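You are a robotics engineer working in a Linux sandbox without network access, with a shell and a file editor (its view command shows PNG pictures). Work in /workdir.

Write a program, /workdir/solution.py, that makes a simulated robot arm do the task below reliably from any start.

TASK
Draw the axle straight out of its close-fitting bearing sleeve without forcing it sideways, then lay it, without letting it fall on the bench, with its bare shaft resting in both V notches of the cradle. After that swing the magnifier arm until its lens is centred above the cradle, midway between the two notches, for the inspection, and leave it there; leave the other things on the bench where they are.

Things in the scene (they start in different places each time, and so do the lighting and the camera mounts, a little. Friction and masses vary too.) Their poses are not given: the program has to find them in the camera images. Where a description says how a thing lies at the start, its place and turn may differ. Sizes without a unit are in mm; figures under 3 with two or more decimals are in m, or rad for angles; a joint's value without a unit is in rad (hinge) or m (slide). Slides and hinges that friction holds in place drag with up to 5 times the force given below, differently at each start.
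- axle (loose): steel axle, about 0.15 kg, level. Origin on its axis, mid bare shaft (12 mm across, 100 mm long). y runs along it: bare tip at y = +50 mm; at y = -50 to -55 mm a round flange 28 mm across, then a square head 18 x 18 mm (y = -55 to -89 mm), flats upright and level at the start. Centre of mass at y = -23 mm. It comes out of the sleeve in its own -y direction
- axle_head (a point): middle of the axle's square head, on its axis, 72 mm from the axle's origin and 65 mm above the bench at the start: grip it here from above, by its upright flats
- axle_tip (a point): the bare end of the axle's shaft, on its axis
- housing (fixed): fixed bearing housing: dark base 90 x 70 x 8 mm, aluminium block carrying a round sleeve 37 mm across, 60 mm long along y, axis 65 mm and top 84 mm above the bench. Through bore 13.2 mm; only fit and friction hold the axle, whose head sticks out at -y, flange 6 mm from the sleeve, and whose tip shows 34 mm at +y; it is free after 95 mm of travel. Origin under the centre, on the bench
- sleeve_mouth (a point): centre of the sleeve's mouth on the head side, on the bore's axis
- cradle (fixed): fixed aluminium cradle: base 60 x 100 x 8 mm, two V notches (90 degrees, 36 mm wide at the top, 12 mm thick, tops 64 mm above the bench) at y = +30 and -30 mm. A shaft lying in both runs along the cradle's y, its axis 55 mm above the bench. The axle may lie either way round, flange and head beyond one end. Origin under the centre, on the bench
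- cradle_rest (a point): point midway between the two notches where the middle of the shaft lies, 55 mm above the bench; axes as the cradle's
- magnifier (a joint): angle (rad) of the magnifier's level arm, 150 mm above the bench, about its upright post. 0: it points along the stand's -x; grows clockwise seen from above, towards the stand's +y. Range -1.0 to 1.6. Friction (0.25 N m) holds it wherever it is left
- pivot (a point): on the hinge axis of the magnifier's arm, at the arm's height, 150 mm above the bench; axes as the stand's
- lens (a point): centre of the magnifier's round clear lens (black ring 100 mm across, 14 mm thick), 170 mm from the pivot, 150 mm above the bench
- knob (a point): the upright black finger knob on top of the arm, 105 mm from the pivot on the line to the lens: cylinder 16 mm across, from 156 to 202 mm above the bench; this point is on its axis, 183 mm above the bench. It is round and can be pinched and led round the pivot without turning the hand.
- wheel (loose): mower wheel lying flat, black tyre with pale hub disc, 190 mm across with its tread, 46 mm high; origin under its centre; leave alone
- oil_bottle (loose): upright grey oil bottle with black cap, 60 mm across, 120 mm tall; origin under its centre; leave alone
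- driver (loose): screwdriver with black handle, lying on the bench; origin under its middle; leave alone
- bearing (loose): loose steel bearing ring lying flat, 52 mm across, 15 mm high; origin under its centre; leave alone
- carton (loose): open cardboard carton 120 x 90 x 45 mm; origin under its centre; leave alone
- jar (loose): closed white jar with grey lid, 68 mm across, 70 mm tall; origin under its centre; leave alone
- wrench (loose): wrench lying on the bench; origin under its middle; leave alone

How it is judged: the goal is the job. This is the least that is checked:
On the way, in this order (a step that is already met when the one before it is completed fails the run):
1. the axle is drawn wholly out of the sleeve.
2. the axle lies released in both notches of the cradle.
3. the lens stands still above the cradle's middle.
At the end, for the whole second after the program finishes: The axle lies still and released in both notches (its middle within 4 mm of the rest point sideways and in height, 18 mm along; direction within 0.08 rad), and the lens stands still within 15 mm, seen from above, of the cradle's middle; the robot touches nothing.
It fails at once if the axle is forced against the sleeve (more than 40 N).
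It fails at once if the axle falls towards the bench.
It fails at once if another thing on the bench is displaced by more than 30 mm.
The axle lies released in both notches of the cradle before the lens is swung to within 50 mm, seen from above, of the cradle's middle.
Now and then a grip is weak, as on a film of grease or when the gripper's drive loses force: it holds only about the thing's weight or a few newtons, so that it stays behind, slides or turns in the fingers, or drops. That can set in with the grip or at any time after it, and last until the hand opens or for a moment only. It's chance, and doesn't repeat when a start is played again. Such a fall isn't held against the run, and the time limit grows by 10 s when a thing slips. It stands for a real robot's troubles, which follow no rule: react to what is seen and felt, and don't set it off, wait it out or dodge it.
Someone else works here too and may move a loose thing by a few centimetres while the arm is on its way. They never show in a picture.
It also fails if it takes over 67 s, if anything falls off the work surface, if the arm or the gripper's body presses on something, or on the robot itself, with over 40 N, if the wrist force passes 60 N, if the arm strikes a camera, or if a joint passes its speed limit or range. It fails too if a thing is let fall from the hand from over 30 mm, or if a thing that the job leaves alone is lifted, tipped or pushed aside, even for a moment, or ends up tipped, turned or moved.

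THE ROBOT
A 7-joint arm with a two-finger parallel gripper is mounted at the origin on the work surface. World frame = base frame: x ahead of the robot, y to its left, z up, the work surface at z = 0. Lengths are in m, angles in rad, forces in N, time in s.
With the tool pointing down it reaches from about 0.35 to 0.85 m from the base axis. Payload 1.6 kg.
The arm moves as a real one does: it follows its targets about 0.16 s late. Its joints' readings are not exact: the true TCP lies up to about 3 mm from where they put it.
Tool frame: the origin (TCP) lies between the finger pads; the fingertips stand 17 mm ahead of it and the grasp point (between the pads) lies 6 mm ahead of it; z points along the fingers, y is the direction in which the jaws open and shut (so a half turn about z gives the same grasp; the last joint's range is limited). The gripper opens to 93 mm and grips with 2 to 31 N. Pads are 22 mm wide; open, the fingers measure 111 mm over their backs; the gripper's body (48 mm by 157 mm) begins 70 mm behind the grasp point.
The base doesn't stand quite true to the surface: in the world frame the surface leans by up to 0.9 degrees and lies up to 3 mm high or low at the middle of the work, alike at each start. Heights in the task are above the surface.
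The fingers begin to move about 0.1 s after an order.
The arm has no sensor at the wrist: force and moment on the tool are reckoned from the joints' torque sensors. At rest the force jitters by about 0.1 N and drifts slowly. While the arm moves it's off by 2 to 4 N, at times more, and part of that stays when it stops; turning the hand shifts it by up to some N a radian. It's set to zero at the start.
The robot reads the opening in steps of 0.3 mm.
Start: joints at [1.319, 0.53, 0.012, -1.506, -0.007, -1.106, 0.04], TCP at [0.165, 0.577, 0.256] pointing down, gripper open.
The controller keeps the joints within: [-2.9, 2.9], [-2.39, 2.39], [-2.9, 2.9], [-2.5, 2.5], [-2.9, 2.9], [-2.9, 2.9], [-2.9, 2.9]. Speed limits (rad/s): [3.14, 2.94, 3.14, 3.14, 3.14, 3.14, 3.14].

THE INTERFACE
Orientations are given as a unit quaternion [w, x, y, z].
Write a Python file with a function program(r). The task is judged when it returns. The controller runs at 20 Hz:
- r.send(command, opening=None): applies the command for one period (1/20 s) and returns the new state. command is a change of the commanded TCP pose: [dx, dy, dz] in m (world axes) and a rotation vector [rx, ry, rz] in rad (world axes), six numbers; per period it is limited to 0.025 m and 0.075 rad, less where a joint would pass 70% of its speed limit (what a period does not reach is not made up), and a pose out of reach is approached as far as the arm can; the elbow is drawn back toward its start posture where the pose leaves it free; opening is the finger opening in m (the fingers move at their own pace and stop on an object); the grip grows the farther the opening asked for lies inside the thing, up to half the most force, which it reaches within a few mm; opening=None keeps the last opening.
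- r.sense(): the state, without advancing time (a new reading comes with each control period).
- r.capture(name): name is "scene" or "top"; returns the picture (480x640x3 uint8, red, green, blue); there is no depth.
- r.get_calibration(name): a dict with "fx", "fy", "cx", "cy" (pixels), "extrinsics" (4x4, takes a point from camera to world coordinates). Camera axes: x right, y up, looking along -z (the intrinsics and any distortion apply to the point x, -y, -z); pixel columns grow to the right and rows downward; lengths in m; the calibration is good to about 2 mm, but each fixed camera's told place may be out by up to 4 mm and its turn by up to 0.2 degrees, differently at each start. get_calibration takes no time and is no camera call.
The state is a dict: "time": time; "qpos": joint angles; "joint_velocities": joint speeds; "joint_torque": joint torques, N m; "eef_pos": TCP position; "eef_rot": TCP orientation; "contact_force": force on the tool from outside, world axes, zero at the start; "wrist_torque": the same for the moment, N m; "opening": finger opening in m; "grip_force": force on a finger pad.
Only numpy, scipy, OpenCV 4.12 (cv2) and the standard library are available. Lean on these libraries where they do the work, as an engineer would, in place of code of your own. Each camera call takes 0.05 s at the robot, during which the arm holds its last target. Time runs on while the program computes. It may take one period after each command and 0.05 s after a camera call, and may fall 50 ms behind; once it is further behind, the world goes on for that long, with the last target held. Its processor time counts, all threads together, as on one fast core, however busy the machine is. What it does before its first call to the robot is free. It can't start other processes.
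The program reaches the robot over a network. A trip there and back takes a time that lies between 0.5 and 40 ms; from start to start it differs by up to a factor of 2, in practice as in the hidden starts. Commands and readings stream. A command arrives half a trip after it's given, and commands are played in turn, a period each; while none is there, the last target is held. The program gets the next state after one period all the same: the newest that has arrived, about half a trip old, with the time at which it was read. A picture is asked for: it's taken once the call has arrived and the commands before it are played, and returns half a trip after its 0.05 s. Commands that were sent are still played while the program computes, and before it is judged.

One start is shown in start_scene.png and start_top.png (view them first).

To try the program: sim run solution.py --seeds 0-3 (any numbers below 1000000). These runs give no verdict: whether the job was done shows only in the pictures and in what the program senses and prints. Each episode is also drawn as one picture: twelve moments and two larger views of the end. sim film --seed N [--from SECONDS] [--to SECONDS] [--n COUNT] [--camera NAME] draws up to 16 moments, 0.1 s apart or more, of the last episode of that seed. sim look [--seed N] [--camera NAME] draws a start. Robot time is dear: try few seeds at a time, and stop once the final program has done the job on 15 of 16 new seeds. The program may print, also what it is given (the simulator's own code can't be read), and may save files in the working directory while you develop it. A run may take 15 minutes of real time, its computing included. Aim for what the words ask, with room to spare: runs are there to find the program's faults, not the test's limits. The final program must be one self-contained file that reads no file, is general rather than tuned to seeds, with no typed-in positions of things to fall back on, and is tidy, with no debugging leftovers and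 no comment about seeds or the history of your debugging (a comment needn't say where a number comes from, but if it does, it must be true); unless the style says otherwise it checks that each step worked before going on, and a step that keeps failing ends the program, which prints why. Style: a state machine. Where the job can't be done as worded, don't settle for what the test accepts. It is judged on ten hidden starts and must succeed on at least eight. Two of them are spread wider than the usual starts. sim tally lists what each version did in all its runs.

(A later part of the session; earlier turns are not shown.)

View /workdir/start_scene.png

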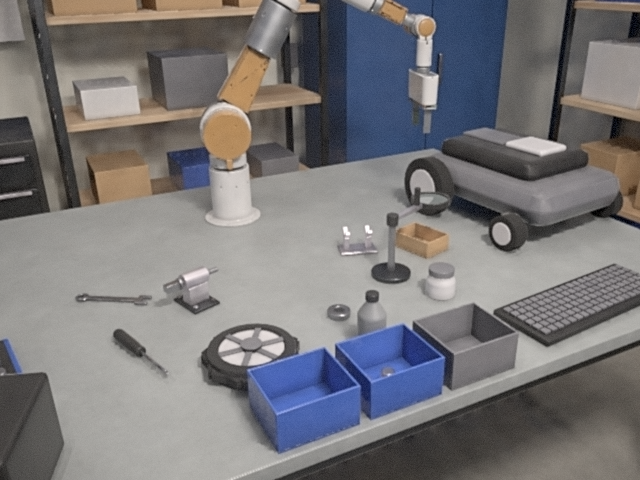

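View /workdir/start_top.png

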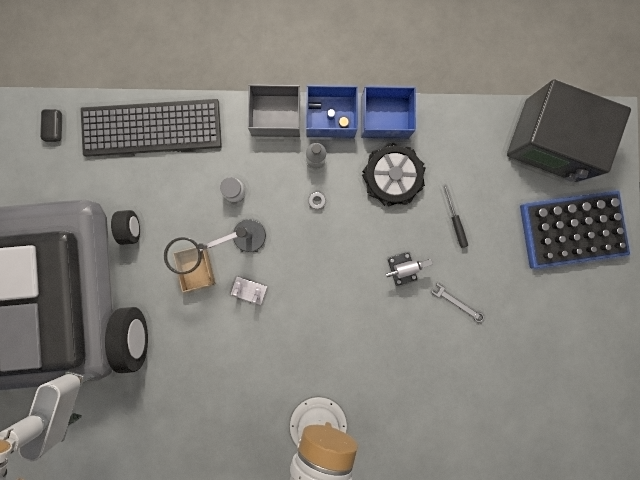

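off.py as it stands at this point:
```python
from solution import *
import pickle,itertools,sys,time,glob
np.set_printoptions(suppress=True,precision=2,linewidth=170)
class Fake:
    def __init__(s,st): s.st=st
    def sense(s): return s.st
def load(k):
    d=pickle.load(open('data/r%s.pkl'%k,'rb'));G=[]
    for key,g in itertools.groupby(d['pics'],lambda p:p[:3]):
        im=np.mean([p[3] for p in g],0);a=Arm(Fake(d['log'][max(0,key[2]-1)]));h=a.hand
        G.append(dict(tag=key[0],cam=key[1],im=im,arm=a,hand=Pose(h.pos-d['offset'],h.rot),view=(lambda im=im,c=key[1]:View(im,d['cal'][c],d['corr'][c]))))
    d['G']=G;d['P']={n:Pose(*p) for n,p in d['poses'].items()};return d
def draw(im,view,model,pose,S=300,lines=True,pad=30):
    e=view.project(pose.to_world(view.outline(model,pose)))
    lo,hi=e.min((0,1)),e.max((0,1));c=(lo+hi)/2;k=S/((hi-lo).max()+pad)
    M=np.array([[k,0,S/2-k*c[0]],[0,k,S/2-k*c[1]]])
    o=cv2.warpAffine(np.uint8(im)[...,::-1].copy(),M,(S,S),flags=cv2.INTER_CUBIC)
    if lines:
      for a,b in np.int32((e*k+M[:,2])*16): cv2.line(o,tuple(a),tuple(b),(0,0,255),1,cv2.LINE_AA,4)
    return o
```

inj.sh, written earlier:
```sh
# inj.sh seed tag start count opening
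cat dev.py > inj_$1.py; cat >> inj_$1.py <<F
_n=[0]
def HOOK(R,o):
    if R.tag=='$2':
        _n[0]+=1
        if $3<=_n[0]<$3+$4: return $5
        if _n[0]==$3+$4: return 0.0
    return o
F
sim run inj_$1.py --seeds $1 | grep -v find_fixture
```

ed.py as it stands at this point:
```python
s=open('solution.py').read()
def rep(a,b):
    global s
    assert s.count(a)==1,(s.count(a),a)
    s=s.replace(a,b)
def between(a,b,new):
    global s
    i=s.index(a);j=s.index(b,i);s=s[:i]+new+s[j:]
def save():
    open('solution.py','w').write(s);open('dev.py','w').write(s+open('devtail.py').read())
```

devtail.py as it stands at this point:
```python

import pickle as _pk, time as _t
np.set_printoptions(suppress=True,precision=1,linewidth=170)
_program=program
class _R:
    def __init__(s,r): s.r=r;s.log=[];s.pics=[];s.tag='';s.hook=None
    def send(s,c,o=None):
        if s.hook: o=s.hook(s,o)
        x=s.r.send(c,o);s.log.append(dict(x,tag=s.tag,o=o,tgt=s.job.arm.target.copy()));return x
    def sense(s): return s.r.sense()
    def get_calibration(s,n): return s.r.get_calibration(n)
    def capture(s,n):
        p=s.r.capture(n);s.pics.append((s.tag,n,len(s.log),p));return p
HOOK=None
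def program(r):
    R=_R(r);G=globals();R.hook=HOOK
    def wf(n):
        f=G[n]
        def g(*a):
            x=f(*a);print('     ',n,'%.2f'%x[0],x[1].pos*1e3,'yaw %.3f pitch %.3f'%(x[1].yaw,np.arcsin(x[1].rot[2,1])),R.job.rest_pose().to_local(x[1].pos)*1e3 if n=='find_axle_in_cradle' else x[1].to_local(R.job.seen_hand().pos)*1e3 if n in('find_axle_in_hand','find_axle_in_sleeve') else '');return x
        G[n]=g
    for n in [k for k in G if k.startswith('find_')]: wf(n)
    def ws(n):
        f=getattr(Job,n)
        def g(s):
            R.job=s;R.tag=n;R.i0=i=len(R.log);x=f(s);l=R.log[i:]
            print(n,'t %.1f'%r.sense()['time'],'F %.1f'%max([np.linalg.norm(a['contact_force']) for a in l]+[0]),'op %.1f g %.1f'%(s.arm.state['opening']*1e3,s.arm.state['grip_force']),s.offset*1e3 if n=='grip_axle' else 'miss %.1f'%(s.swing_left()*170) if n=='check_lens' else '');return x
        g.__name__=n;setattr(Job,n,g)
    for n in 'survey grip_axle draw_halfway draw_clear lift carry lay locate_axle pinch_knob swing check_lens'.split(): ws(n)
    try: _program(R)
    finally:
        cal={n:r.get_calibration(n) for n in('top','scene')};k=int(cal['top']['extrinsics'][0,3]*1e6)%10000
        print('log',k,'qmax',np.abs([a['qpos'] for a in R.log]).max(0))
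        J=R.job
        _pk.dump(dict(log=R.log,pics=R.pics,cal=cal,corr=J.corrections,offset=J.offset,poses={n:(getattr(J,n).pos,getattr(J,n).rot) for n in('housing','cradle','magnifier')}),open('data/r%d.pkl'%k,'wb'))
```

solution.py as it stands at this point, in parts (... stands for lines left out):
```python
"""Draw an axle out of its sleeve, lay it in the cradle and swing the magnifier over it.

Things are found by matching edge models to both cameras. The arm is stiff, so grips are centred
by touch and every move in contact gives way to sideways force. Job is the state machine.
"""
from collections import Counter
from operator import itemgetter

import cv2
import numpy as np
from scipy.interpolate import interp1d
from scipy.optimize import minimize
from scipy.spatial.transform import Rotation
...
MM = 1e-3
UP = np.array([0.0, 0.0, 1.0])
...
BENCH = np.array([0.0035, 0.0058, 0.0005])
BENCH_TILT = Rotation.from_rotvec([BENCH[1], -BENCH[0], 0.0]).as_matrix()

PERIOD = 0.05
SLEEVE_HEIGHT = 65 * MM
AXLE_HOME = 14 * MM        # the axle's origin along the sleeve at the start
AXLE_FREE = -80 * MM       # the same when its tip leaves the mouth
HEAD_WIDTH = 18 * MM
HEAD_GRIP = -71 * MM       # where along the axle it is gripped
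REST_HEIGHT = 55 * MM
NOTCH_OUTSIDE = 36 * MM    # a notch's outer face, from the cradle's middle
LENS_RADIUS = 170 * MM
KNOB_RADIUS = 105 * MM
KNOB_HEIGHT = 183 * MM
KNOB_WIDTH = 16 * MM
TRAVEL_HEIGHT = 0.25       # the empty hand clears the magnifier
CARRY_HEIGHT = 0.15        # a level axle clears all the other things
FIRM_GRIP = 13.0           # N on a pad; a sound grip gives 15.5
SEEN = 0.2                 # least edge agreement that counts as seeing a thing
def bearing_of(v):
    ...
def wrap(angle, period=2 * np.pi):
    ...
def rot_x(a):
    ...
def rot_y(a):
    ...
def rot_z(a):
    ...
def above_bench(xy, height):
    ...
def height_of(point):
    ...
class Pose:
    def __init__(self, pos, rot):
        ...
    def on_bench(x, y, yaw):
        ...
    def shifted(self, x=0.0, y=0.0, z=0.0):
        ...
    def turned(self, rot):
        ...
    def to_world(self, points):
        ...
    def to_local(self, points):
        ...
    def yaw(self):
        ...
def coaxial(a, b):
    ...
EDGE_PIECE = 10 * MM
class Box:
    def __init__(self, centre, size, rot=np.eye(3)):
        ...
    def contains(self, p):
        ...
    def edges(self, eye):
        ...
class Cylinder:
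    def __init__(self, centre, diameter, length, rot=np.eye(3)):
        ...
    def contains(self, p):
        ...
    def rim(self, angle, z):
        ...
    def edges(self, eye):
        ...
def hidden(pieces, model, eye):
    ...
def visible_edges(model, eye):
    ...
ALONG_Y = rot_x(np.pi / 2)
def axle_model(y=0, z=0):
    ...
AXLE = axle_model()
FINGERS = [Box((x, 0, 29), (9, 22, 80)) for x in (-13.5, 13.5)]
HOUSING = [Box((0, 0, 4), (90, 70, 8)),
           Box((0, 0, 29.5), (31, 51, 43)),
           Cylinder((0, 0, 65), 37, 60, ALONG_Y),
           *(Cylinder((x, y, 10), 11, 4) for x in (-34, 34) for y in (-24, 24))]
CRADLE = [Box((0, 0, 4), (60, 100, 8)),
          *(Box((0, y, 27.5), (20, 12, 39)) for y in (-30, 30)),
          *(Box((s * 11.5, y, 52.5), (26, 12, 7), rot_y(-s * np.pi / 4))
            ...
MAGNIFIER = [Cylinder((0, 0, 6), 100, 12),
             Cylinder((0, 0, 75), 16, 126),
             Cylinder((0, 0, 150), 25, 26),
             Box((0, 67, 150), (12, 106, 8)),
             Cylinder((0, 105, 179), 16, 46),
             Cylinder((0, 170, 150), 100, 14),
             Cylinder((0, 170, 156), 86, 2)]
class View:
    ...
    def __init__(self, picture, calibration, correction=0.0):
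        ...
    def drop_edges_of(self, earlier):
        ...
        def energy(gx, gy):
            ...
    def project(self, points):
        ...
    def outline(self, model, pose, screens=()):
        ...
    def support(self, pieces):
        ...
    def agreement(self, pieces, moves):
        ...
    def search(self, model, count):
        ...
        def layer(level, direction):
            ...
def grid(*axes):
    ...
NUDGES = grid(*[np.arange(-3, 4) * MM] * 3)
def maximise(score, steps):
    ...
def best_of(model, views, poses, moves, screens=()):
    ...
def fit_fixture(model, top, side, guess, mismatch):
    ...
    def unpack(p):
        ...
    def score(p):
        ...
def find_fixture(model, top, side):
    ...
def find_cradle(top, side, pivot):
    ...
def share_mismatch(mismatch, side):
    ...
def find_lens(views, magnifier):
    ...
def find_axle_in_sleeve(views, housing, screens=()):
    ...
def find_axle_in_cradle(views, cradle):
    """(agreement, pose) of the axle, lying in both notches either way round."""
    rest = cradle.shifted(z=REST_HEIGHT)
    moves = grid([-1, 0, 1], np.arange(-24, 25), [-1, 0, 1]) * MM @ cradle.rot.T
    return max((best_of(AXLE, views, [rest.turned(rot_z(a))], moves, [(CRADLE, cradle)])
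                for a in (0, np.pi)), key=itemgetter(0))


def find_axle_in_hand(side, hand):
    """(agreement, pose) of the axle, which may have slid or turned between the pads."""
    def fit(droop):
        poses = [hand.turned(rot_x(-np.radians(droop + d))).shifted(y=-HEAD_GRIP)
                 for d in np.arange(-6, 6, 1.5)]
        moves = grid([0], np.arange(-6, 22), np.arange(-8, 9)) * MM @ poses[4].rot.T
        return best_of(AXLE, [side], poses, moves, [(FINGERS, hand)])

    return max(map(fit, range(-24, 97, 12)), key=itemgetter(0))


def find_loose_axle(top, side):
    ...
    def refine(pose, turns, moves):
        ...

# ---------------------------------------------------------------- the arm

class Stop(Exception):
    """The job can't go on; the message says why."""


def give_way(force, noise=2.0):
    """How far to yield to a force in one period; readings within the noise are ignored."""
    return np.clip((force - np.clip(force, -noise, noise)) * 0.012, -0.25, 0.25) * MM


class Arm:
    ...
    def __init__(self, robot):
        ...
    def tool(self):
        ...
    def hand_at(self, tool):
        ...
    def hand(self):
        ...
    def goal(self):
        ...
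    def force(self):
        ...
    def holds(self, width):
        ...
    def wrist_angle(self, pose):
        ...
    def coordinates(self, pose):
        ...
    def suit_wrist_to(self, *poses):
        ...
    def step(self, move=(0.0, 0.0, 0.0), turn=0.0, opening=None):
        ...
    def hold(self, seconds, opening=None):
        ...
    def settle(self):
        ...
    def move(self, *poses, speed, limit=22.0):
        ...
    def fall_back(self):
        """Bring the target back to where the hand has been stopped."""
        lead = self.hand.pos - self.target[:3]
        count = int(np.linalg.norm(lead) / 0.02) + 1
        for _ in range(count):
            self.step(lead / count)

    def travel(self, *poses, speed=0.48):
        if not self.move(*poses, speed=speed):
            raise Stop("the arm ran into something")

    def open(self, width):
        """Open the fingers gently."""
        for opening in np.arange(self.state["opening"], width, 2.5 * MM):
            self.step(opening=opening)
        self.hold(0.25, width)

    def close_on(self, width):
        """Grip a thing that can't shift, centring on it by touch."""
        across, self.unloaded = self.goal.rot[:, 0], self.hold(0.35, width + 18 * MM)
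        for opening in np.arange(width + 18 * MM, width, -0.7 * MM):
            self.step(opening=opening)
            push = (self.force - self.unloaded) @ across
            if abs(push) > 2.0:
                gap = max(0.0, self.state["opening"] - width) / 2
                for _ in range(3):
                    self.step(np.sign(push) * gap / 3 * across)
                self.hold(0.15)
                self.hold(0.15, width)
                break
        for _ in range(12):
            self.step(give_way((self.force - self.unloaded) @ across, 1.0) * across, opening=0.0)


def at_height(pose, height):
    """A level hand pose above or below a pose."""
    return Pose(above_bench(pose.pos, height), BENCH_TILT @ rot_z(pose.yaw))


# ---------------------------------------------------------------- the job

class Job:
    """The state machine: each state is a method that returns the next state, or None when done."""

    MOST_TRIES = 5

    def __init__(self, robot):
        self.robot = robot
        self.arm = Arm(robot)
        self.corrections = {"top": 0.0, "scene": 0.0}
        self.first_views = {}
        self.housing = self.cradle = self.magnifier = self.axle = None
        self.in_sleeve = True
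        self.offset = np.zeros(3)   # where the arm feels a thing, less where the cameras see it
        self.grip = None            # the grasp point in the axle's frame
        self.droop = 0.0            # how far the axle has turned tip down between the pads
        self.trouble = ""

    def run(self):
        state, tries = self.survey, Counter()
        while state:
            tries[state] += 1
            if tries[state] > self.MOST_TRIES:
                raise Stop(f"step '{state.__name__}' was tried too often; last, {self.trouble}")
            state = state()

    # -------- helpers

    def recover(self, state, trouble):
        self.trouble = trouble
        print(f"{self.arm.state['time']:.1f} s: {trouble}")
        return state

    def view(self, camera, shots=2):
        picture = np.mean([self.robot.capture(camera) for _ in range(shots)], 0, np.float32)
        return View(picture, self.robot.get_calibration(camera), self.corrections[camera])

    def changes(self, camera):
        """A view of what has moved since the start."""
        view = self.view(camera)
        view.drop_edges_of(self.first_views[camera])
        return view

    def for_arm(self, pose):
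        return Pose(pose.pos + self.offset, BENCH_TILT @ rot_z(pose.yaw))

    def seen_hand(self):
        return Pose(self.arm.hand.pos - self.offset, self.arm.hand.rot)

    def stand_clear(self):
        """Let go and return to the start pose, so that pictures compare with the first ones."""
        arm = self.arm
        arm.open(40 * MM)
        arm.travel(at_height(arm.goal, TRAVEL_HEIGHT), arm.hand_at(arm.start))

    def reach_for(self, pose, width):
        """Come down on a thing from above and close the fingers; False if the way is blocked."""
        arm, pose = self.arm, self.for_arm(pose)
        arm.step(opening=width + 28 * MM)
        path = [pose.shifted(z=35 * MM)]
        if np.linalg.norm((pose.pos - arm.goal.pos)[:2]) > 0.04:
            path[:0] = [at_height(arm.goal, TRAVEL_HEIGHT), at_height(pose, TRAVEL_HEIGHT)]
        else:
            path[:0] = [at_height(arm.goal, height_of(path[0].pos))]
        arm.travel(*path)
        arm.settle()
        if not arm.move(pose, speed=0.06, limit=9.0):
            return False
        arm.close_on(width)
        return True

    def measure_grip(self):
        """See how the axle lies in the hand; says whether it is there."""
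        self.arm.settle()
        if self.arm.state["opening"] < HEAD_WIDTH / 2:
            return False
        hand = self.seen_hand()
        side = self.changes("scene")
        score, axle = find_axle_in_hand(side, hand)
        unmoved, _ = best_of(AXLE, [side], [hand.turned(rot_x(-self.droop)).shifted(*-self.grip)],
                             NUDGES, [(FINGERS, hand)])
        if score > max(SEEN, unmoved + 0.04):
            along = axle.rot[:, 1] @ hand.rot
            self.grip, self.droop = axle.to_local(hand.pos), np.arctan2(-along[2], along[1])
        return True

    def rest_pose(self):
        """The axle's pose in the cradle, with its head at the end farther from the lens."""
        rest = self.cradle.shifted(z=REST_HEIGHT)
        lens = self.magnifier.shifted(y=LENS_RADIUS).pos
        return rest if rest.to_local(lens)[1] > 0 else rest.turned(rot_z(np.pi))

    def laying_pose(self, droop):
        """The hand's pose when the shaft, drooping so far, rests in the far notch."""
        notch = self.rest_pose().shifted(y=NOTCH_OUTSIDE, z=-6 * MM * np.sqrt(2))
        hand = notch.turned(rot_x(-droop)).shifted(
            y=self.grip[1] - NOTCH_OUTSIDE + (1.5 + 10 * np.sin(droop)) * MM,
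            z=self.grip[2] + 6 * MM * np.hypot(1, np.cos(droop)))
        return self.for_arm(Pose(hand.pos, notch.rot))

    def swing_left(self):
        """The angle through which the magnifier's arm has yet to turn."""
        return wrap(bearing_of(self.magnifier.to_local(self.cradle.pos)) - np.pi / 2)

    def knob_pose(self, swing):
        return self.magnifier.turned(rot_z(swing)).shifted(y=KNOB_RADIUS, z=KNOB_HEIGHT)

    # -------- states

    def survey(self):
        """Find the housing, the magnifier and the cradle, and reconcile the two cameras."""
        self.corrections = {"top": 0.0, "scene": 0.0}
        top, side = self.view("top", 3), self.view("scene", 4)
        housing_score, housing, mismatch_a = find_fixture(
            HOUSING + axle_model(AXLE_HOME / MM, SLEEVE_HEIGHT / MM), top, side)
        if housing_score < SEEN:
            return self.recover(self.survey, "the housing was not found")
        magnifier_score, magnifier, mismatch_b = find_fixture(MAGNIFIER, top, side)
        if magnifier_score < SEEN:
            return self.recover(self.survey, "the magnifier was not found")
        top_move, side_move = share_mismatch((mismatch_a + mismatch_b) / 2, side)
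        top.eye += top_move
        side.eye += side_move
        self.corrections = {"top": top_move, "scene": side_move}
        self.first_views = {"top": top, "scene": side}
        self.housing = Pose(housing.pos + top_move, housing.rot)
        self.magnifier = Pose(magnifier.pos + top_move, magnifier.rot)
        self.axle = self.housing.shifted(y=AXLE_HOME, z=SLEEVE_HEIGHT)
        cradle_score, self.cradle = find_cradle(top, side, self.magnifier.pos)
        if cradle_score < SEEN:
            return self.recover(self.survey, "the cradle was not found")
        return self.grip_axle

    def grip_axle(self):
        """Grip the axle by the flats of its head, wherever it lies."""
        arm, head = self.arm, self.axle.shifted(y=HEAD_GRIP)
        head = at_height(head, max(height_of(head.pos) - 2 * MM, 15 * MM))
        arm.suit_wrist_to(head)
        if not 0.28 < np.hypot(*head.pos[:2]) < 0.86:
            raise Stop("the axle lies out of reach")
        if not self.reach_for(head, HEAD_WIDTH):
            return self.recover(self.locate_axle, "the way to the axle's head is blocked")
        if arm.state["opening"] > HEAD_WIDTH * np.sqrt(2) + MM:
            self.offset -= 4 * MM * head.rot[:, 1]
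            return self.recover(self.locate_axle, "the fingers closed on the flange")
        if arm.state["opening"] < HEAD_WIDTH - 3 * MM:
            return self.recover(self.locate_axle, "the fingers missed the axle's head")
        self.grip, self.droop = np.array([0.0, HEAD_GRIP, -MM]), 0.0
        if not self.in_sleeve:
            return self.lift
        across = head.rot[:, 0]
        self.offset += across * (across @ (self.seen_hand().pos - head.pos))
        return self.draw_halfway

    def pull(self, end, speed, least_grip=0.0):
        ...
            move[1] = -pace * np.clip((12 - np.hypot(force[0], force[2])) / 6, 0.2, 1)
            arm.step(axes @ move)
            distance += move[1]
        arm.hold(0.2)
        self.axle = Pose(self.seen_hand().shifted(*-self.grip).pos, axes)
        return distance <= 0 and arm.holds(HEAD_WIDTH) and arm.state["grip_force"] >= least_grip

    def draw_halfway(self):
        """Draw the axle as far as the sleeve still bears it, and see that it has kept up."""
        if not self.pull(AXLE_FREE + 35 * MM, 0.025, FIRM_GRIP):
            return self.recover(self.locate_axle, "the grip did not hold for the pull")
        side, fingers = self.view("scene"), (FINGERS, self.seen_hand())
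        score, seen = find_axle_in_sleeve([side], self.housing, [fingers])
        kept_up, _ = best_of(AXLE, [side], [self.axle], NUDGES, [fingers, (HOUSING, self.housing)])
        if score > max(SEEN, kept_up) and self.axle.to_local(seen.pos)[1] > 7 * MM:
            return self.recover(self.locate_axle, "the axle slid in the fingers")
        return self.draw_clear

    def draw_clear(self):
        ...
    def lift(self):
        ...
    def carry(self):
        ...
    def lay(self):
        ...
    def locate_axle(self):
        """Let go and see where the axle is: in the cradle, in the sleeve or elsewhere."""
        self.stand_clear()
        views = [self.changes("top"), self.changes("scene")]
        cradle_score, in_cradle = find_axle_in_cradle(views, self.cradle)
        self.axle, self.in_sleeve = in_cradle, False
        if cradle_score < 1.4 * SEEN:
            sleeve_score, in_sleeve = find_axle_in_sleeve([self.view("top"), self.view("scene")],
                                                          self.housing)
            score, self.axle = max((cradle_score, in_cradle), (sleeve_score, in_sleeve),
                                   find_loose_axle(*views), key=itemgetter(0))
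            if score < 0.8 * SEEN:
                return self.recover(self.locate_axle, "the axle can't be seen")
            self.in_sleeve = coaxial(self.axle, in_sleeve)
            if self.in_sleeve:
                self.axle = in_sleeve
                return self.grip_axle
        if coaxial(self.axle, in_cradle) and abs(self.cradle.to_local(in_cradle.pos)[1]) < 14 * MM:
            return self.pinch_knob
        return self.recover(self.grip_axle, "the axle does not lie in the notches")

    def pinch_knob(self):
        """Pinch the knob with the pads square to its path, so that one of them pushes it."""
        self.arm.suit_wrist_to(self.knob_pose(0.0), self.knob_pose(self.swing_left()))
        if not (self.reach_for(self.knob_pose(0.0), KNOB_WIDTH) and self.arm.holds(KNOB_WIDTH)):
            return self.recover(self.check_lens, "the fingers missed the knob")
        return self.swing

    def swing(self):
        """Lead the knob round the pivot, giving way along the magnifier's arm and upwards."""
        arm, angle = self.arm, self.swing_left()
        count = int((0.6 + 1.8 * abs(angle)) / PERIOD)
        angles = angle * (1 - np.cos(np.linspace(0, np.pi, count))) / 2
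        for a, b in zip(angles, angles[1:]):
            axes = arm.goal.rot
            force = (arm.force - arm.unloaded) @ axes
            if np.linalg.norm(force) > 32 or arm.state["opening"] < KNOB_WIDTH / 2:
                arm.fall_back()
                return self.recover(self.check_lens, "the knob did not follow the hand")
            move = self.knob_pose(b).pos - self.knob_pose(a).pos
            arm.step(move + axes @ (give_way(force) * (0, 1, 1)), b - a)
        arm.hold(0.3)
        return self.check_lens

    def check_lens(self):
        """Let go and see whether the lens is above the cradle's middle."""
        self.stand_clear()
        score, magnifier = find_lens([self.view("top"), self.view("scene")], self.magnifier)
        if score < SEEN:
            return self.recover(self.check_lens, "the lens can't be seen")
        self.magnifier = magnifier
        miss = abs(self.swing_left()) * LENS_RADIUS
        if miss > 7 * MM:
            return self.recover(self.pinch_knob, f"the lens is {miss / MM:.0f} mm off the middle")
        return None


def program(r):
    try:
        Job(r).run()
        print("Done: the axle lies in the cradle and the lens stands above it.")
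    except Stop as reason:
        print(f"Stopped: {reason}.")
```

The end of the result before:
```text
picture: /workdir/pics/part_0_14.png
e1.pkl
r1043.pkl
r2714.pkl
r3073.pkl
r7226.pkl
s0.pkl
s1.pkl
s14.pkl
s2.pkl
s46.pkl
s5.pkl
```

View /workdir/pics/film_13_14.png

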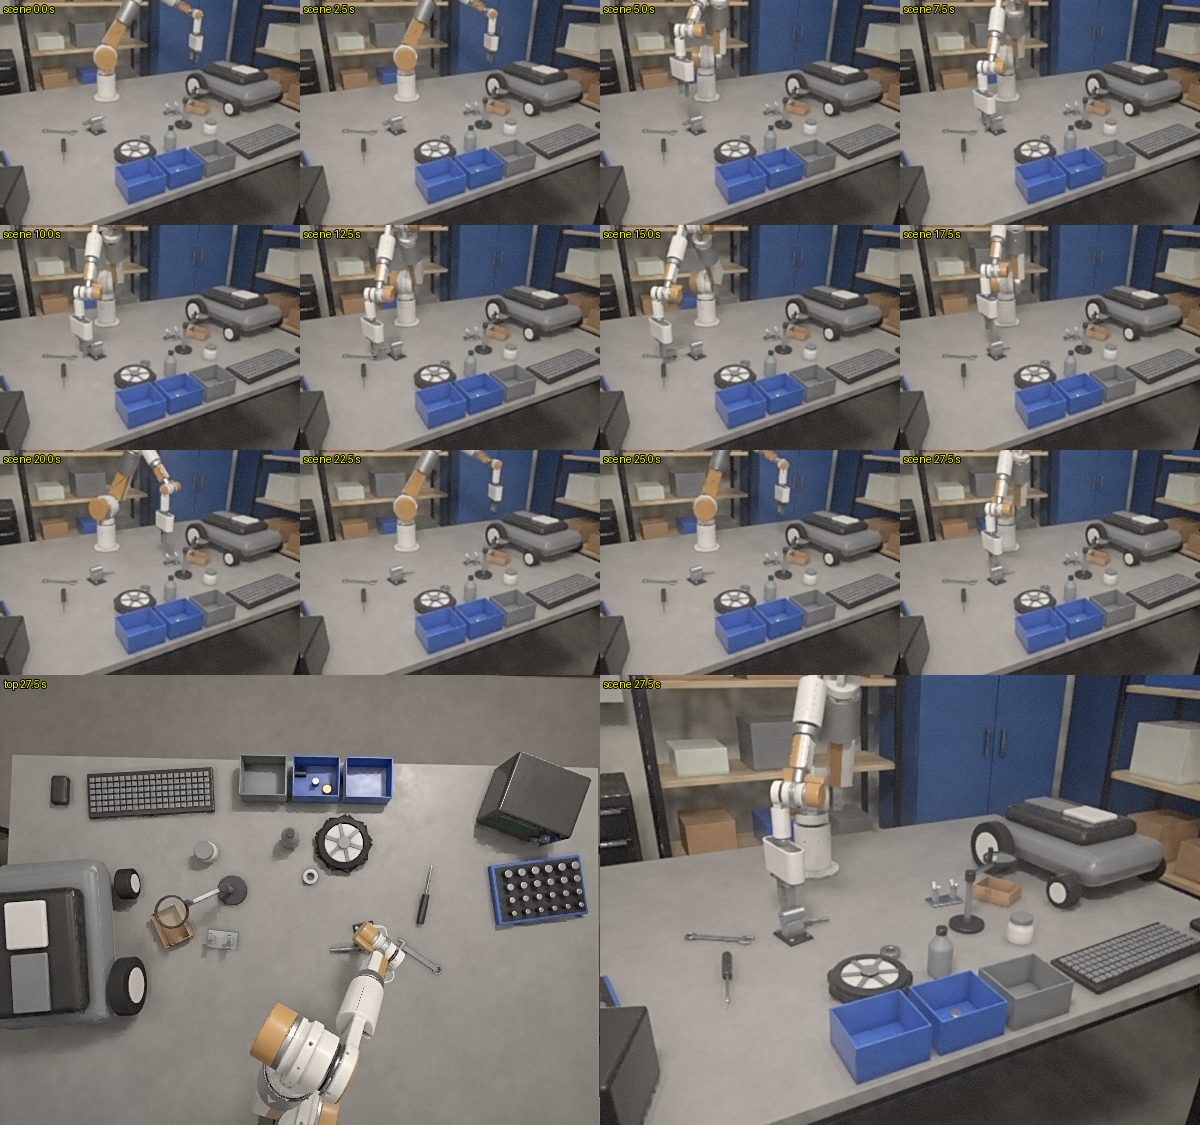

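```bash
cd /workdir; python3 -c "
from off import *
d=load(3073);L=d['log'];i=[x['tag'] for x in L].index('swing')
for x in L[i-36:i]+L[i:i+70:3]: print(x['tag'],x['o'] and round(x['o']*1e3,1),round(x['opening']*1e3,1),round(x['grip_force'],1),x['contact_force']@rot_z(x['tgt'][3]),x['eef_pos']*1e3,x['tgt']*1e3)
for k in (3073,1043,2714):
  d=load(k);G=d['G'];F={g['cam']:g['view']() for g in G[:2]}
  for a,b in zip(G,G[1:]):
    if a['tag']=='locate_axle' and a['cam']=='top':
      V=[a['view'](),b['view']()];V[0].drop_edges_of(F['top']);V[1].drop_edges_of(F['scene'])
      print(k,[round(find_axle_in_cradle([v],d['P']['cradle'])[0],2) for v in V])
"
```

```text
pinch_knob 34.0 44.0 0.0 [ 5.87  6.04 -0.44] [551.42 177.02 194.36] [551.47 176.89 186.45 474.62]
pinch_knob 34.0 44.0 0.0 [ 5.38  5.99 -0.67] [551.45 177.03 193.68] [551.47 176.89 186.45 474.62]
pinch_knob 34.0 39.5 0.0 [ 6.4   5.75 -0.28] [551.49 177.06 193.14] [551.47 176.89 186.45 474.62]
pinch_knob 34.0 36.0 0.0 [6.3  5.74 0.8 ] [551.52 177.05 192.81] [551.47 176.89 186.45 474.62]
pinch_knob 34.0 34.6 0.0 [6.73 5.71 1.17] [551.54 177.07 192.72] [551.47 176.89 186.45 474.62]
pinch_knob 34.0 34.3 0.0 [6.35 5.91 0.91] [551.57 177.09 192.78] [551.47 176.89 186.45 474.62]
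pinch_knob 34.0 34.0 0.0 [6.32 6.54 0.63] [551.58 177.1  192.92] [551.47 176.89 186.45 474.62]
pinch_knob 34.0 34.0 0.0 [5.57 6.44 0.37] [551.6  177.11 193.05] [551.47 176.89 186.45 474.62]
pinch_knob 33.3 34.0 0.0 [4.91 6.01 0.93] [551.61 177.12 193.14] [551.47 176.89 186.45 474.62]
pinch_knob 32.6 34.0 0.0 [4.79 6.01 1.16] [551.62 177.12 193.18] [551.47 176.89 186.45 474.62]
pinch_knob 31.9 33.5 0.0 [4.73 5.97 1.15] [551.62 177.13 193.19] [551.47 176.89 186.45 474.62]
pinch_knob 31.2 32.9 0.0 [4.72 6.02 1.24] [551.6  177.1  193.16] [551.47 176.89 186.45 474.62]
pinch_knob 30.5 32.3 0.0 [4.73 5.9  0.88] [551.59 177.11 193.15] [551.47 176.89 186.45 474.62]
pinch_knob 29.8 31.7 0.0 [4.68 6.11 1.02] [551.58 177.1  193.12] [551.47 176.89 186.45 474.62]
pinch_knob 29.1 30.9 0.0 [4.43 5.98 1.19] [551.58 177.1  193.1 ] [551.47 176.89 186.45 474.62]
pinch_knob None 30.3 0.0 [4.46 5.94 1.16] [551.57 177.11 193.09] [549.26 175.76 186.43 474.62]
pinch_knob None 29.5 0.0 [4.58 6.5  0.23] [551.39 177.02 193.03] [547.05 174.62 186.42 474.62]
pinch_knob None 29.2 0.0 [ 4.75  6.44 -0.48] [550.57 176.61 192.85] [544.85 173.49 186.4  474.62]
pinch_knob None 29.2 0.0 [ 5.79  5.83 -0.86] [548.98 175.8  192.71] [544.85 173.49 186.4  474.62]
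pinch_knob None 29.2 0.0 [ 5.89  7.67 -0.82] [547.12 174.84 192.76] [544.85 173.49 186.4  474.62]
pinch_knob None 29.2 0.0 [ 5.4   6.99 -0.67] [545.82 174.12 193.06] [544.85 173.49 186.4  474.62]
pinch_knob 16.0 29.2 0.0 [5.2  7.69 0.8 ] [545.28 173.79 193.45] [544.85 173.49 186.4  474.62]
pinch_knob 16.0 29.2 0.0 [5.36 6.77 0.2 ] [545.19 173.77 193.66] [544.85 173.49 186.4  474.62]
pinch_knob 16.0 24.3 1.9 [12.65  6.71 -1.8 ] [545.72 174.12 193.68] [544.85 173.49 186.4  474.62]
pinch_knob 0.0 18.9 1.7 [9.   6.91 0.78] [546.26 174.54 193.63] [544.9  173.52 186.4  474.62]
pinch_knob 0.0 17.2 1.8 [8.73 7.48 1.26] [546.44 174.65 193.64] [544.92 173.53 186.4  474.62]
pinch_knob 0.0 15.7 15.5 [8.46 7.05 1.93] [546.45 174.67 193.66] [544.93 173.53 186.4  474.62]
pinch_knob 0.0 15.7 15.5 [8.51 7.09 2.3 ] [546.4  174.64 193.64] [544.94 173.54 186.4  474.62]
pinch_knob 0.0 15.7 15.5 [9.19 6.73 3.16] [546.27 174.57 193.63] [544.95 173.54 186.4  474.62]
pinch_knob 0.0 15.7 15.5 [9.93 6.93 3.29] [546.15 174.5  193.61] [544.97 173.55 186.4  474.62]
pinch_knob 0.0 15.7 15.5 [10.2   6.64  3.22] [546.04 174.44 193.63] [545.   173.57 186.4  474.62]
pinch_knob 0.0 15.7 15.5 [10.04  7.11  3.41] [545.96 174.38 193.61] [545.03 173.58 186.4  474.62]
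pinch_knob 0.0 15.7 15.5 [10.47  7.1   4.06] [545.91 174.34 193.61] [545.05 173.6  186.4  474.62]
pinch_knob 0.0 15.7 15.5 [10.94  7.37  4.19] [545.87 174.32 193.61] [545.09 173.61 186.4  474.62]
pinch_knob 0.0 15.7 15.5 [10.89  7.55  4.23] [545.84 174.31 193.6 ] [545.12 173.63 186.41 474.62]
pinch_knob 0.0 15.7 15.5 [11.11  7.69  4.49] [545.82 174.29 193.61] [545.16 173.65 186.41 474.62]
swing None 15.7 15.5 [11.32  7.65  4.86] [545.79 174.27 193.59] [545.06 173.6  186.42 475.68]
swing None 15.7 15.5 [10.55  7.29  4.08] [545.46 174.09 193.58] [543.6  172.83 186.49 491.41]
swing None 15.7 15.5 [11.87  7.39  5.57] [544.08 173.27 193.57] [540.47 171.1  186.55 525.51]
swing None 15.7 15.5 [10.57  6.54  3.99] [541.09 171.39 193.55] [535.87 168.28 186.61 576.86]
swing None 15.7 15.5 [12.38  5.42  3.04] [536.7  168.35 193.5 ] [530.11 164.25 186.6  643.78]
swing None 15.7 15.5 [12.49  2.96  1.5 ] [531.23 164.07 193.45] [523.58 158.92 186.56 724.09]
swing None 15.7 15.5 [12.67  1.18  0.74] [525.05 158.49 193.38] [516.72 152.27 186.49 815.14]
swing None 15.7 15.5 [10.7  -1.85 -0.79] [518.63 151.62 193.32] [510.03 144.35 186.43 913.96]
swing None 15.7 15.5 [11.48 -4.34 -3.05] [512.42 143.58 193.26] [ 503.95  135.36  186.35 1017.31]
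swing None 15.7 15.5 [11.1  -7.07 -2.38] [506.77 134.6  193.18] [ 498.81  125.67  186.21 1121.79]
swing None 15.7 15.5 [11.07 -8.86 -4.75] [502.08 125.1  193.1 ] [ 494.84  115.7   186.05 1224.  ]
swing None 15.7 15.5 [  9.2  -10.53  -5.42] [498.47 115.46 193.03] [ 492.1   105.93  185.85 1320.58]
swing None 15.7 15.5 [  9.81 -11.7   -4.92] [495.95 106.09 192.95] [ 490.48   96.86  185.61 1408.37]
swing None 15.7 15.5 [  8.05 -11.57  -5.67] [494.43  97.4  192.89] [ 489.77   88.89  185.42 1484.48]
swing None 15.7 15.5 [  8.86 -12.09  -4.29] [493.72  89.75 192.81] [ 489.67   82.38  185.25 1546.44]
swing None 15.7 15.5 [  7.01 -11.21  -2.05] [493.55  83.45 192.76] [ 489.92   77.57  185.13 1592.2 ]
swing None 15.7 15.5 [  8.29 -11.29  -1.45] [493.68  78.74 192.72] [ 490.24   74.63  185.1  1620.27]
swing None 15.7 15.5 [ 7.42 -9.37 -0.56] [493.82  76.19 192.69] [ 490.47   73.65  185.09 1629.73]
swing None 15.7 15.5 [  8.7  -12.84  -2.7 ] [493.9  74.6 192.7] [ 490.47   73.65  185.09 1629.73]
swing None 15.7 15.5 [  8.97 -11.42  -2.48] [493.93  74.31 192.7 ] [ 490.47   73.65  185.09 1629.73]
check_lens 20.7 15.7 15.5 [  9.02 -11.11  -2.05] [493.94  74.3  192.71] [ 490.47   73.65  185.09 1629.73]
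check_lens 28.2 21.7 0.0 [ 5.54  0.61 -1.18] [488.1   72.25 191.1 ] [ 490.47   73.65  185.09 1629.73]
check_lens 35.7 29.2 0.0 [ 6.29 -0.36 -0.1 ] [488.53  72.8  190.96] [ 490.47   73.65  185.09 1629.73]
check_lens 40.0 36.6 0.0 [ 6.49  0.34 -0.29] [489.75  73.51 191.45] [ 490.47   73.65  185.09 1629.73]
3073 [np.float32(0.06), np.float32(0.01)]
3073 [np.float32(0.0), np.float32(0.01)]
3073 [np.float32(0.29), np.float32(0.26)]
3073 [np.float32(0.37), np.float32(0.27)]
1043 [np.float32(0.41), np.float32(0.33)]
2714 [np.float32(0.01), np.float32(0.01)]
2714 [np.float32(0.01), np.float32(0.02)]
2714 [np.float32(0.29), np.float32(0.35)]
2714 [np.float32(0.29), np.float32(0.36)]
2714 [np.float32(0.3), np.float32(0.35)]
2714 [np.float32(0.29), np.float32(0.35)]
2714 [np.float32(0.31), np.float32(0.34)]
2714 [np.float32(0.31), np.float32(0.34)]
2714 [np.float32(0.36), np.float32(0.31)]
2714 [np.float32(0.36), np.float32(0.31)]
```

```bash
cd /workdir; python3 - <<'E'
from ed import *
between("    def close_on","def at_height",'''    def close_on(self, width):
        """Grip a thing that can't shift: close slowly, and centre on it when one pad touches."""
        across, start = self.goal.rot[:, 0], min(self.state["opening"], width + 20 * MM)
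        recent = deque([self.hold(0.5, start)], maxlen=5)
        for opening in np.arange(start, width, -0.7 * MM):
            self.step(opening=opening)
            push = (self.force - recent[0]) @ across
            recent.append(self.force)
            if abs(push) > 2.0:
                gap = max(0.0, self.state["opening"] - width) / 2
                for _ in range(4):
                    self.step(np.sign(push) * gap / 4 * across)
                recent = deque([self.hold(0.5)], maxlen=5)
        self.unloaded = recent[0]
        for _ in range(10):
            self.step(give_way((self.force - self.unloaded) @ across, 1.0) * across, opening=0.0)


''')
rep("import Counter","import Counter, deque")
rep("HEAD_GRIP = -71 * MM       # where along the axle it is gripped\n","SHAFT_WIDTH = 12 * MM\nHEAD_GRIP = -71 * MM       # where along the axle it is gripped\nSHAFT_GRIPS = (-5 * MM, 5 * MM)     # the same for a fallen axle whose head can't be reached\n")
rep("def find_axle_in_hand(side, hand):","def find_axle_in_hand(side, hand, gripped_at):")
rep(".shifted(y=-HEAD_GRIP)\n                 for d",".shifted(y=-gripped_at)\n                 for d")
rep("find_axle_in_hand(side, hand)\n","find_axle_in_hand(side, hand, self.grip[1])\n")
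between("    def reach_for","    def measure_grip",'''    def hover_over(self, pose, height, opening):
        """Bring the open hand to rest above a grasp."""
        arm = self.arm
        arm.step(opening=opening)
        path = [pose.shifted(z=height)]
        if np.linalg.norm((pose.pos - arm.goal.pos)[:2]) > 0.07:
            path[:0] = [at_height(arm.goal, TRAVEL_HEIGHT), at_height(pose, TRAVEL_HEIGHT)]
        arm.travel(*path)
        arm.settle()

    def reach_for(self, pose, width):
        """Come down on a thing that stands free and grip it; says whether it is held."""
        arm, pose = self.arm, self.for_arm(pose)
        self.hover_over(pose, 35 * MM, width + 28 * MM)
        if not arm.move(pose, speed=0.06, limit=9.0):
            return False
        arm.close_on(width)
        return arm.holds(width)

    def hand_fits(self, hand, opening):
        """Whether the hand can come down to this pose without meeting a fixture."""
        fixtures = (HOUSING, self.housing), (CRADLE, self.cradle), (MAGNIFIER, self.magnifier)
        points = np.vstack([hand.to_local(pose.to_world(visible_edges(model, UP).reshape(-1, 3)))
                            for model, pose in fixtures])
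        x, y, z = np.abs(points[:, 0]), np.abs(points[:, 1]), points[:, 2]
        fingers = (x < opening / 2 + 13 * MM) & (y < 15 * MM) & (z > -10 * MM)
        body = (x < 84 * MM) & (y < 30 * MM) & (z > 70 * MM)
        return not (fingers | body).any()

    def clutter_under(self, hand, opening):
        """How strongly the first picture shows edges where the fingers would come down."""
        top = self.first_views["top"]
        spots = grid(np.linspace(-1, 1, 21) * (opening / 2 + 12 * MM),
                     np.linspace(-13, 13, 9) * MM, [0.0])
        u, v = np.rint(top.project(hand.to_world(spots))).astype(int).T
        return np.mean(np.hypot(top.gx[v, u, 0], top.gy[v, u, 0]) > 15)

''')
between("    def grip_axle","    def pull(",'''    def grip_head(self):
        """Grip the head of the axle in the sleeve, and learn from it how far off the cameras are."""
        self.grip, self.droop = np.array([0.0, HEAD_GRIP, -MM]), 0.0
        head = self.axle.shifted(y=HEAD_GRIP, z=-2 * MM)
        self.arm.suit_wrist_to(head)
        if not self.reach_for(head, HEAD_WIDTH):
            if self.arm.holds(FLANGE_WIDTH):
                self.offset -= 4 * MM * head.rot[:, 1]
            return self.recover(self.regrip_head, "the fingers missed the axle's head")
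        across = head.rot[:, 0]
        self.offset += across * (across @ (self.seen_hand().pos - head.pos))
        return self.draw_halfway

    def regrip_head(self):
        """Let go of the axle, which the sleeve still bears, and see how far it has come."""
        self.arm.open(HEAD_WIDTH + 28 * MM)
        self.arm.travel(self.arm.goal.shifted(z=45 * MM))
        self.arm.hold(0.15)
        score, self.axle = find_axle_in_sleeve([self.view("scene")], self.housing)
        return self.grip_head if score > 1.25 * SEEN else self.locate_axle

    def pick_up(self):
        """Pick up a stray axle: by the head if there is room, else by the middle of the shaft."""
        arm, options = self.arm, []
        for y, width in ((HEAD_GRIP, HEAD_WIDTH), *((y, SHAFT_WIDTH) for y in SHAFT_GRIPS)):
            hand, opening = self.axle.shifted(y=y), width + 20 * MM
            hand = at_height(hand, max(height_of(hand.pos), 14.5 * MM))
            if 0.28 < np.hypot(*hand.pos[:2]) < 0.86 and self.hand_fits(hand, opening):
                options.append((max(self.clutter_under(hand, opening), 0.05), hand, width, opening))
        if not options:
            raise Stop("the axle lies where the hand can't reach it")
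        _, hand, width, opening = min(options, key=itemgetter(0))
        arm.suit_wrist_to(hand)
        grasp = self.for_arm(hand)
        self.hover_over(grasp, 22 * MM, opening)
        if not arm.move(grasp, speed=0.02, limit=7.0):
            arm.move(arm.goal.shifted(z=1.5 * MM), speed=0.02, limit=np.inf)
        arm.close_on(width)
        if not width - 3 * MM < arm.state["opening"] < width * np.sqrt(2) + MM:
            return self.recover(self.locate_axle, "the fingers missed the axle")
        upright = Pose(self.axle.pos, hand.rot)
        self.droop = -np.arcsin(self.axle.rot[:, 1] @ hand.rot[:, 2])
        self.grip = upright.turned(rot_x(-self.droop)).to_local(hand.pos)
        return self.lift

''')
rep("SHAFT_WIDTH = 12 * MM\n","FLANGE_WIDTH = 28 * MM\nSHAFT_WIDTH = 12 * MM\n")
rep("        return self.grip_axle\n\n    def grip_head","        return self.grip_head\n\n    def grip_head")
rep('self.locate_axle, "the grip did not hold','self.regrip_head, "the grip did not hold')
rep('self.locate_axle, "the axle slid','self.regrip_head, "the axle slid')
rep("        self.in_sleeve = True\n","")
between("        self.axle, self.in_sleeve = in_cradle","    def pinch_knob",'''        self.axle = in_cradle
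        # From above, an axle that has tipped looks much like one that lies in both notches.
        if min(cradle_score, find_axle_in_cradle(views[1:], self.cradle)[0]) < SEEN:
            sleeve_score, in_sleeve = find_axle_in_sleeve([self.view("top"), self.view("scene")],
                                                          self.housing)
            score, self.axle = max((cradle_score, in_cradle), (sleeve_score, in_sleeve),
                                   find_loose_axle(*views), key=itemgetter(0))
            if score < 0.8 * SEEN:
                return self.recover(self.locate_axle, "the axle can't be seen")
            if coaxial(self.axle, in_sleeve):
                self.axle = in_sleeve
                return self.grip_head
        if coaxial(self.axle, in_cradle) and abs(self.cradle.to_local(in_cradle.pos)[1]) < 15 * MM:
            return self.pinch_knob
        return self.recover(self.pick_up, "the axle does not lie in the notches")

''')
rep("if not (self.reach_for(self.knob_pose(0.0), KNOB_WIDTH) and self.arm.holds(KNOB_WIDTH)):","if not self.reach_for(self.knob_pose(0.0), KNOB_WIDTH):")
rep("(0, 1, 1)), b - a","(0, 2, 1)), b - a")
rep('self.arm.state["opening"] < HEAD_WIDTH / 2','self.arm.state["opening"] < SHAFT_WIDTH / 2')
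rep("(1.5 + 10 * np.sin(droop)) * MM","10 * MM * np.sin(droop)")
open('devtail.py','w').write(open('dev.py').read().split('print(f"Stopped: {reason}.")\n')[1].replace('survey grip_axle','survey regrip_head pick_up grip_axle').replace('grip_axle','grip_head'))
save()
E
bash inj.sh 14 carry 25 8 0.03;  bash inj.sh 46 lift 14 8 0.0178
```

```text
seed 14: stopped at 67.00 s: out of time (67.0 s, 2.97 s of it while the program computed)
  peaks (forces smoothed over 0.04 s; joint_speed as a share of its limit): {'wrist_N': 10.04, 'joint_speed': 0.59}
  printed:
          find_cradle 0.41 [408.7 273.6   3.5] yaw -0.068 pitch 0.006 
    survey t 1.4 F 0.0 op 93.2 g 0.0 
    grip_head t 8.9 F 3.1 op 18.0 g 15.5 [0.1 0.  0. ]
          find_axle_in_sleeve 0.30 [ 443.  -251.3   65.6] yaw 0.256 pitch 0.005 [  0.1 -70.6  -1.3]
    draw_halfway t 11.9 F 3.4 op 18.0 g 15.5 
    draw_clear t 14.4 F 3.5 op 18.0 g 15.5 
          find_axle_in_hand 0.42 [ 458.6 -311.5  149.4] yaw 0.256 pitch 0.007 [ -0. -70.   1.]
    lift t 15.9 F 4.2 op 18.0 g 15.5 
    19.4 s: the axle was lost on the way
    carry t 19.4 F 3.6 op 0.6 g 0.0 
          find_axle_in_cradle 0.00 [408.  251.2  59.4] yaw -0.068 pitch 0.006 [  1. -22.   1.]
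          find_axle_in_cradle 0.00 [408.7 261.2  57.4] yaw -0.068 pitch 0.006 [  1. -12.  -1.]
          find_axle_in_sleeve 0.02 [ 436.7 -227.1   65.7] yaw 0.256 pitch 0.005 [-54.  834.  180.2]
          find_loose_axle 0.29 [ 384.8 -141.9    8. ] yaw 0.174 pitch -0.195 
    22.4 s: the axle does not lie in the notches
    locate_axle t 24.1 F 3.0 op 40.0 g 0.0 
    pick_up t 32.1 F 2.4 op 11.4 g 15.3 
          find_axle_in_hand 0.44 [ 384.6 -142.3  149.5] yaw 0.173 pitch -0.150 [-0.  -4.2  0.9]
    lift t 34.0 F 3.8 op 11.4 g 15.3 
          find_axle_in_hand 0.34 [408.4 271.8 176.4] yaw -0.069 pitch -0.150 [ 0.  -5.3 -1.1]
    carry t 36.8 F 3.4 op 11.4 g 15.3 
    lay t 39.8 F 4.4 op 11.4 g 15.5 
          find_axle_in_cradle 0.28 [409.4 271.2  59.5] yaw -0.068 pitch 0.006 [ 1. -2.  1.]
          find_axle_in_cradle 0.26 [408.4 271.3  59.5] yaw -0.068 pitch 0.006 [-0. -2.  1.]
    locate_axle t 42.9 F 4.8 op 40.0 g 0.0 
    pinch_knob t 48.6 F 3.0 op 15.7 g 15.5 
    swing t 51.1 F 11.1 op 15.7 g 15.5 
          find_lens 0.61 [575.2 243.1   3.9] yaw 1.302 pitch -0.002 
    54.3 s: the lens is 15 mm off the middle
    check_lens t 54.8 F 10.7 op 40.0 g 0.0 miss 15.0
    pinch_knob t 61.7 F 5.0 op 15.7 g 15.5 
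    swing t 62.7 F 10.6 op 15.7 g 15.5 
          find_lens 0.62 [575.2 243.1   3.9] yaw 1.342 pitch -0.002 
    65.9 s: the lens is 8 mm off the middle
    check_lens t 66.5 F 9.4 op 40.0 g 0.0 miss 8.2
seed 14 drawn, picture: /workdir/pics/film_15_14.png
1 run
seed 46: ran (39.53 s, 1.07 s of it while the program computed)
  peaks (forces smoothed over 0.04 s; joint_speed as a share of its limit): {'wrist_N': 7.99, 'joint_speed': 0.51}
  printed:
          find_cradle 0.45 [428.4 110.2   2.6] yaw 0.248 pitch 0.005 
    survey t 1.1 F 0.0 op 93.2 g 0.0 
    grip_head t 9.2 F 5.2 op 18.0 g 15.5 [-4.5 -0.4 -0. ]
          find_axle_in_sleeve 0.51 [ 461.6 -223.5   65.8] yaw 0.096 pitch 0.005 [  0.1 -65.6  -1.4]
    draw_halfway t 12.2 F 6.1 op 18.0 g 15.5 
    draw_clear t 14.7 F 2.7 op 18.0 g 15.5 
          find_axle_in_hand 0.55 [ 467.1 -282.4  151.5] yaw 0.096 pitch 0.007 [  0. -68.  -1.]
    lift t 16.2 F 3.5 op 18.0 g 15.5 
          find_axle_in_hand 0.62 [427.9 109.2 154.3] yaw 0.247 pitch 0.006 [  0. -71.  -1.]
    carry t 18.5 F 4.1 op 18.0 g 15.5 
    lay t 21.2 F 7.6 op 18.0 g 15.5 
          find_axle_in_cradle 0.29 [428.7 107.9  56.6] yaw 0.248 pitch 0.005 [ 0. -2. -1.]
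          find_axle_in_cradle 0.37 [429.2 110.1  57.6] yaw 0.248 pitch 0.005 [ 1. -0. -0.]
    locate_axle t 24.8 F 7.3 op 40.0 g 0.0 
    pinch_knob t 31.8 F 5.1 op 15.7 g 15.5 
    swing t 34.7 F 10.2 op 15.7 g 15.5 
          find_lens 0.67 [594.6 136.1   3.4] yaw 1.684 pitch -0.004 
    check_lens t 38.2 F 7.8 op 40.0 g 0.0 miss 7.0
    Done: the axle lies in the cradle and the lens stands above it.
    log 4465 qmax [1.3 0.7 0.4 2.1 0.2 1.1 2.3]
seed 46 drawn, picture: /workdir/pics/film_16_46.png
1 run
```

```bash
cd /workdir; python3 - <<'E'
from ed import *
between("    def swing(self","    def check_lens",'''    def swing(self):
        """Swing the lens over the cradle, then trim it by what the side camera sees."""
        for _ in range(3):
            if not self.lead_knob(self.swing_left()):
                return self.recover(self.check_lens, "the knob did not follow the hand")
            score, seen = find_lens([self.view("scene")], self.magnifier)
            knob = seen.shifted(y=KNOB_RADIUS, z=KNOB_HEIGHT).pos
            if score < SEEN or np.linalg.norm(knob - self.seen_hand().pos) > 15 * MM:
                break
            self.magnifier = seen
            if abs(self.swing_left()) * LENS_RADIUS < 3 * MM:
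                break
        return self.check_lens

''')
i=s.index("    def pull(") if 0 else 0
import ed
i=ed.s.index("    def pull(");j=ed.s.index("    def draw_halfway");pull=ed.s[i:j];rep(pull,"")
rep("    # -------- states\n",pull+'''    def lead_knob(self, angle):
        """Lead the knob round the pivot, giving way across its path; says whether it came along."""
        arm = self.arm
        end = arm.hand.pos + self.knob_pose(angle).pos - self.knob_pose(0.0).pos
        count = int((0.4 + 1.8 * abs(angle)) / PERIOD)
        angles = angle * (1 - np.cos(np.linspace(0, np.pi, count))) / 2
        for a, b in zip(angles, angles[1:]):
            axes = arm.goal.rot
            force = (arm.force - arm.unloaded) @ axes
            if np.linalg.norm(force) > 30 or arm.state["opening"] < KNOB_WIDTH / 2:
                arm.fall_back()
                return False
            move = self.knob_pose(b).pos - self.knob_pose(a).pos
            arm.step(move + axes @ (give_way(force) * (0, 2, 1)), b - a)
        # The hinge's friction holds the hand back from its target, so push on until it is there.
        onwards = -np.sign(angle) * arm.goal.rot[:, 0]
        for _ in range(30):
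            short = (end - arm.hand.pos) @ onwards
            if short < 0.7 * MM or np.linalg.norm(arm.force - arm.unloaded) > 30:
                break
            arm.step(min(0.15 * short, 0.6 * MM) * onwards)
        arm.relax(onwards)
        arm.hold(0.2)
        return True

    # -------- states
''')
rep('''    def travel(''','''    def relax(self, direction):
        """Stop pushing along a direction."""
        self.step(direction * (direction @ (self.hand.pos - self.target[:3])))

    def travel(''')
rep('''        for _ in range(10):
            self.step(give_way((self.force - self.unloaded) @ across, 1.0) * across, opening=0.0)
''','''        self.hold(0.3, 0.0)
        self.relax(across)
        self.hold(0.15)
''')
between("def give_way","class Arm",'''def give_way(force):
    """How far to yield to a force in one period; small readings are the estimate's own error."""
    return np.clip((force - np.clip(force, -2.0, 2.0)) * 0.015, -0.25, 0.25) * MM


''')
rep("miss > 7 * MM","miss > 8 * MM")
save()
E
bash inj.sh 16 lift 16 2 0.0184;  bash inj.sh 12 lift 16 6 0.01805
```

```text
seed 16: ran (41.11 s, 2.07 s of it while the program computed)
  peaks (forces smoothed over 0.04 s; joint_speed as a share of its limit): {'wrist_N': 9.7, 'joint_speed': 0.5}
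  printed:
          find_cradle 0.41 [515.5 134.1   3.1] yaw 0.499 pitch 0.003 
    survey t 1.7 F 0.0 op 93.2 g 0.0 
    grip_head t 9.6 F 4.0 op 18.0 g 15.4 [-2.3  0.2 -0. ]
          find_axle_in_sleeve 0.55 [ 517.7 -119.3   66.6] yaw -0.108 pitch 0.006 [  0.2 -69.6  -1.3]
    draw_halfway t 12.6 F 3.7 op 18.0 g 15.5 
    draw_clear t 15.0 F 2.3 op 18.0 g 15.5 
          find_axle_in_hand 0.58 [ 510.5 -182.6  133.5] yaw -0.109 pitch -0.149 [ -0.  -69.6   6.9]
    lift t 16.6 F 3.2 op 18.0 g 15.5 
          find_axle_in_hand 0.55 [514.1 135.6 153.3] yaw 0.497 pitch -0.153 [  0.  -74.3   6.3]
    carry t 18.9 F 3.1 op 18.0 g 15.5 
    lay t 21.5 F 6.3 op 18.0 g 15.5 
          find_axle_in_cradle 0.34 [513.9 134.2  59.1] yaw 0.499 pitch 0.003 [-1.  1.  1.]
          find_axle_in_cradle 0.31 [513.  136.   59.1] yaw 0.499 pitch 0.003 [-1.  3.  1.]
    locate_axle t 25.3 F 6.8 op 40.0 g 0.0 
    pinch_knob t 32.5 F 9.2 op 15.7 g 15.5 
          find_lens 0.56 [682.6 128.4   3.6] yaw 1.526 pitch -0.003 
    swing t 36.0 F 12.2 op 15.7 g 15.5 
          find_lens 0.65 [682.6 128.4   3.6] yaw 1.516 pitch -0.003 
    check_lens t 39.8 F 10.6 op 40.0 g 0.0 miss 3.4
    Done: the axle lies in the cradle and the lens stands above it.
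    log 3422 qmax [1.3 0.7 0.4 2.  0.2 1.2 1.9]
seed 16 drawn, picture: /workdir/pics/film_17_16.png
1 run
seed 12: ran (58.48 s, 3.05 s of it while the program computed)
  peaks (forces smoothed over 0.04 s; joint_speed as a share of its limit): {'wrist_N': 10.2, 'joint_speed': 0.46}
  printed:
          find_cradle 0.43 [519.3 141.6   3.1] yaw -0.045 pitch 0.006 
    survey t 1.3 F 0.0 op 93.2 g 0.0 
    grip_head t 8.9 F 4.1 op 18.0 g 15.4 [-4.4  1.1 -0. ]
          find_axle_in_sleeve 0.58 [471.4 -57.9  66.8] yaw -0.234 pitch 0.006 [ -0.  -68.6  -1.4]
    draw_halfway t 11.9 F 4.1 op 18.0 g 15.5 
    draw_clear t 14.4 F 3.9 op 18.0 g 15.5 
    15.8 s: the axle was lost on lifting
    lift t 15.8 F 4.4 op 0.6 g 0.0 
          find_axle_in_cradle 0.01 [518.1 119.3  59. ] yaw -0.045 pitch 0.006 [ -0. -22.   1.]
          find_axle_in_cradle 0.01 [518.1 119.3  59. ] yaw -0.045 pitch 0.006 [ -0. -22.   1.]
          find_axle_in_sleeve 0.10 [463.9 -89.   66.6] yaw -0.234 pitch 0.006 [-438.7  574.3  179. ]
          find_loose_axle 0.49 [ 462.  -126.5    5.4] yaw -0.242 pitch 0.006 
    20.1 s: the axle does not lie in the notches
    locate_axle t 21.6 F 3.4 op 40.0 g 0.0 
    pick_up t 29.9 F 3.8 op 20.0 g 15.3 
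          find_axle_in_hand 0.52 [ 461.2 -128.2  144.8] yaw -0.241 pitch -0.071 [ -0.  -69.    1.2]
    lift t 31.9 F 4.1 op 20.0 g 15.4 
          find_axle_in_hand 0.51 [519.  140.5 155.4] yaw -0.045 pitch -0.097 [  0. -69.   0.]
    carry t 33.9 F 3.6 op 20.0 g 15.4 
    lay t 36.9 F 3.7 op 18.3 g 15.5 
          find_axle_in_cradle 0.29 [520.3 145.2  57.2] yaw -0.045 pitch 0.006 [ 1.  4. -1.]
          find_axle_in_cradle 0.26 [520.1 141.2  57.1] yaw -0.045 pitch 0.006 [ 1.  0. -1.]
    locate_axle t 40.5 F 4.3 op 40.0 g 0.0 
    pinch_knob t 48.4 F 6.1 op 15.7 g 15.5 
          find_lens 0.46 [687.7 156.7   3.8] yaw 1.626 pitch -0.004 
          find_lens 0.46 [687.7 156.7   3.8] yaw 1.656 pitch -0.004 
    swing t 53.3 F 12.3 op 15.7 g 15.5 
          find_lens 0.63 [687.7 156.7   3.8] yaw 1.666 pitch -0.004 
    check_lens t 57.1 F 9.5 op 40.0 g 0.0 miss -1.0
    Done: the axle lies in the cradle and the lens stands above it.
    log 1724 qmax [1.3 0.8 0.3 2.2 0.2 1.3 1.9]
seed 12 drawn, picture: /workdir/pics/film_18_12.png
1 run
```

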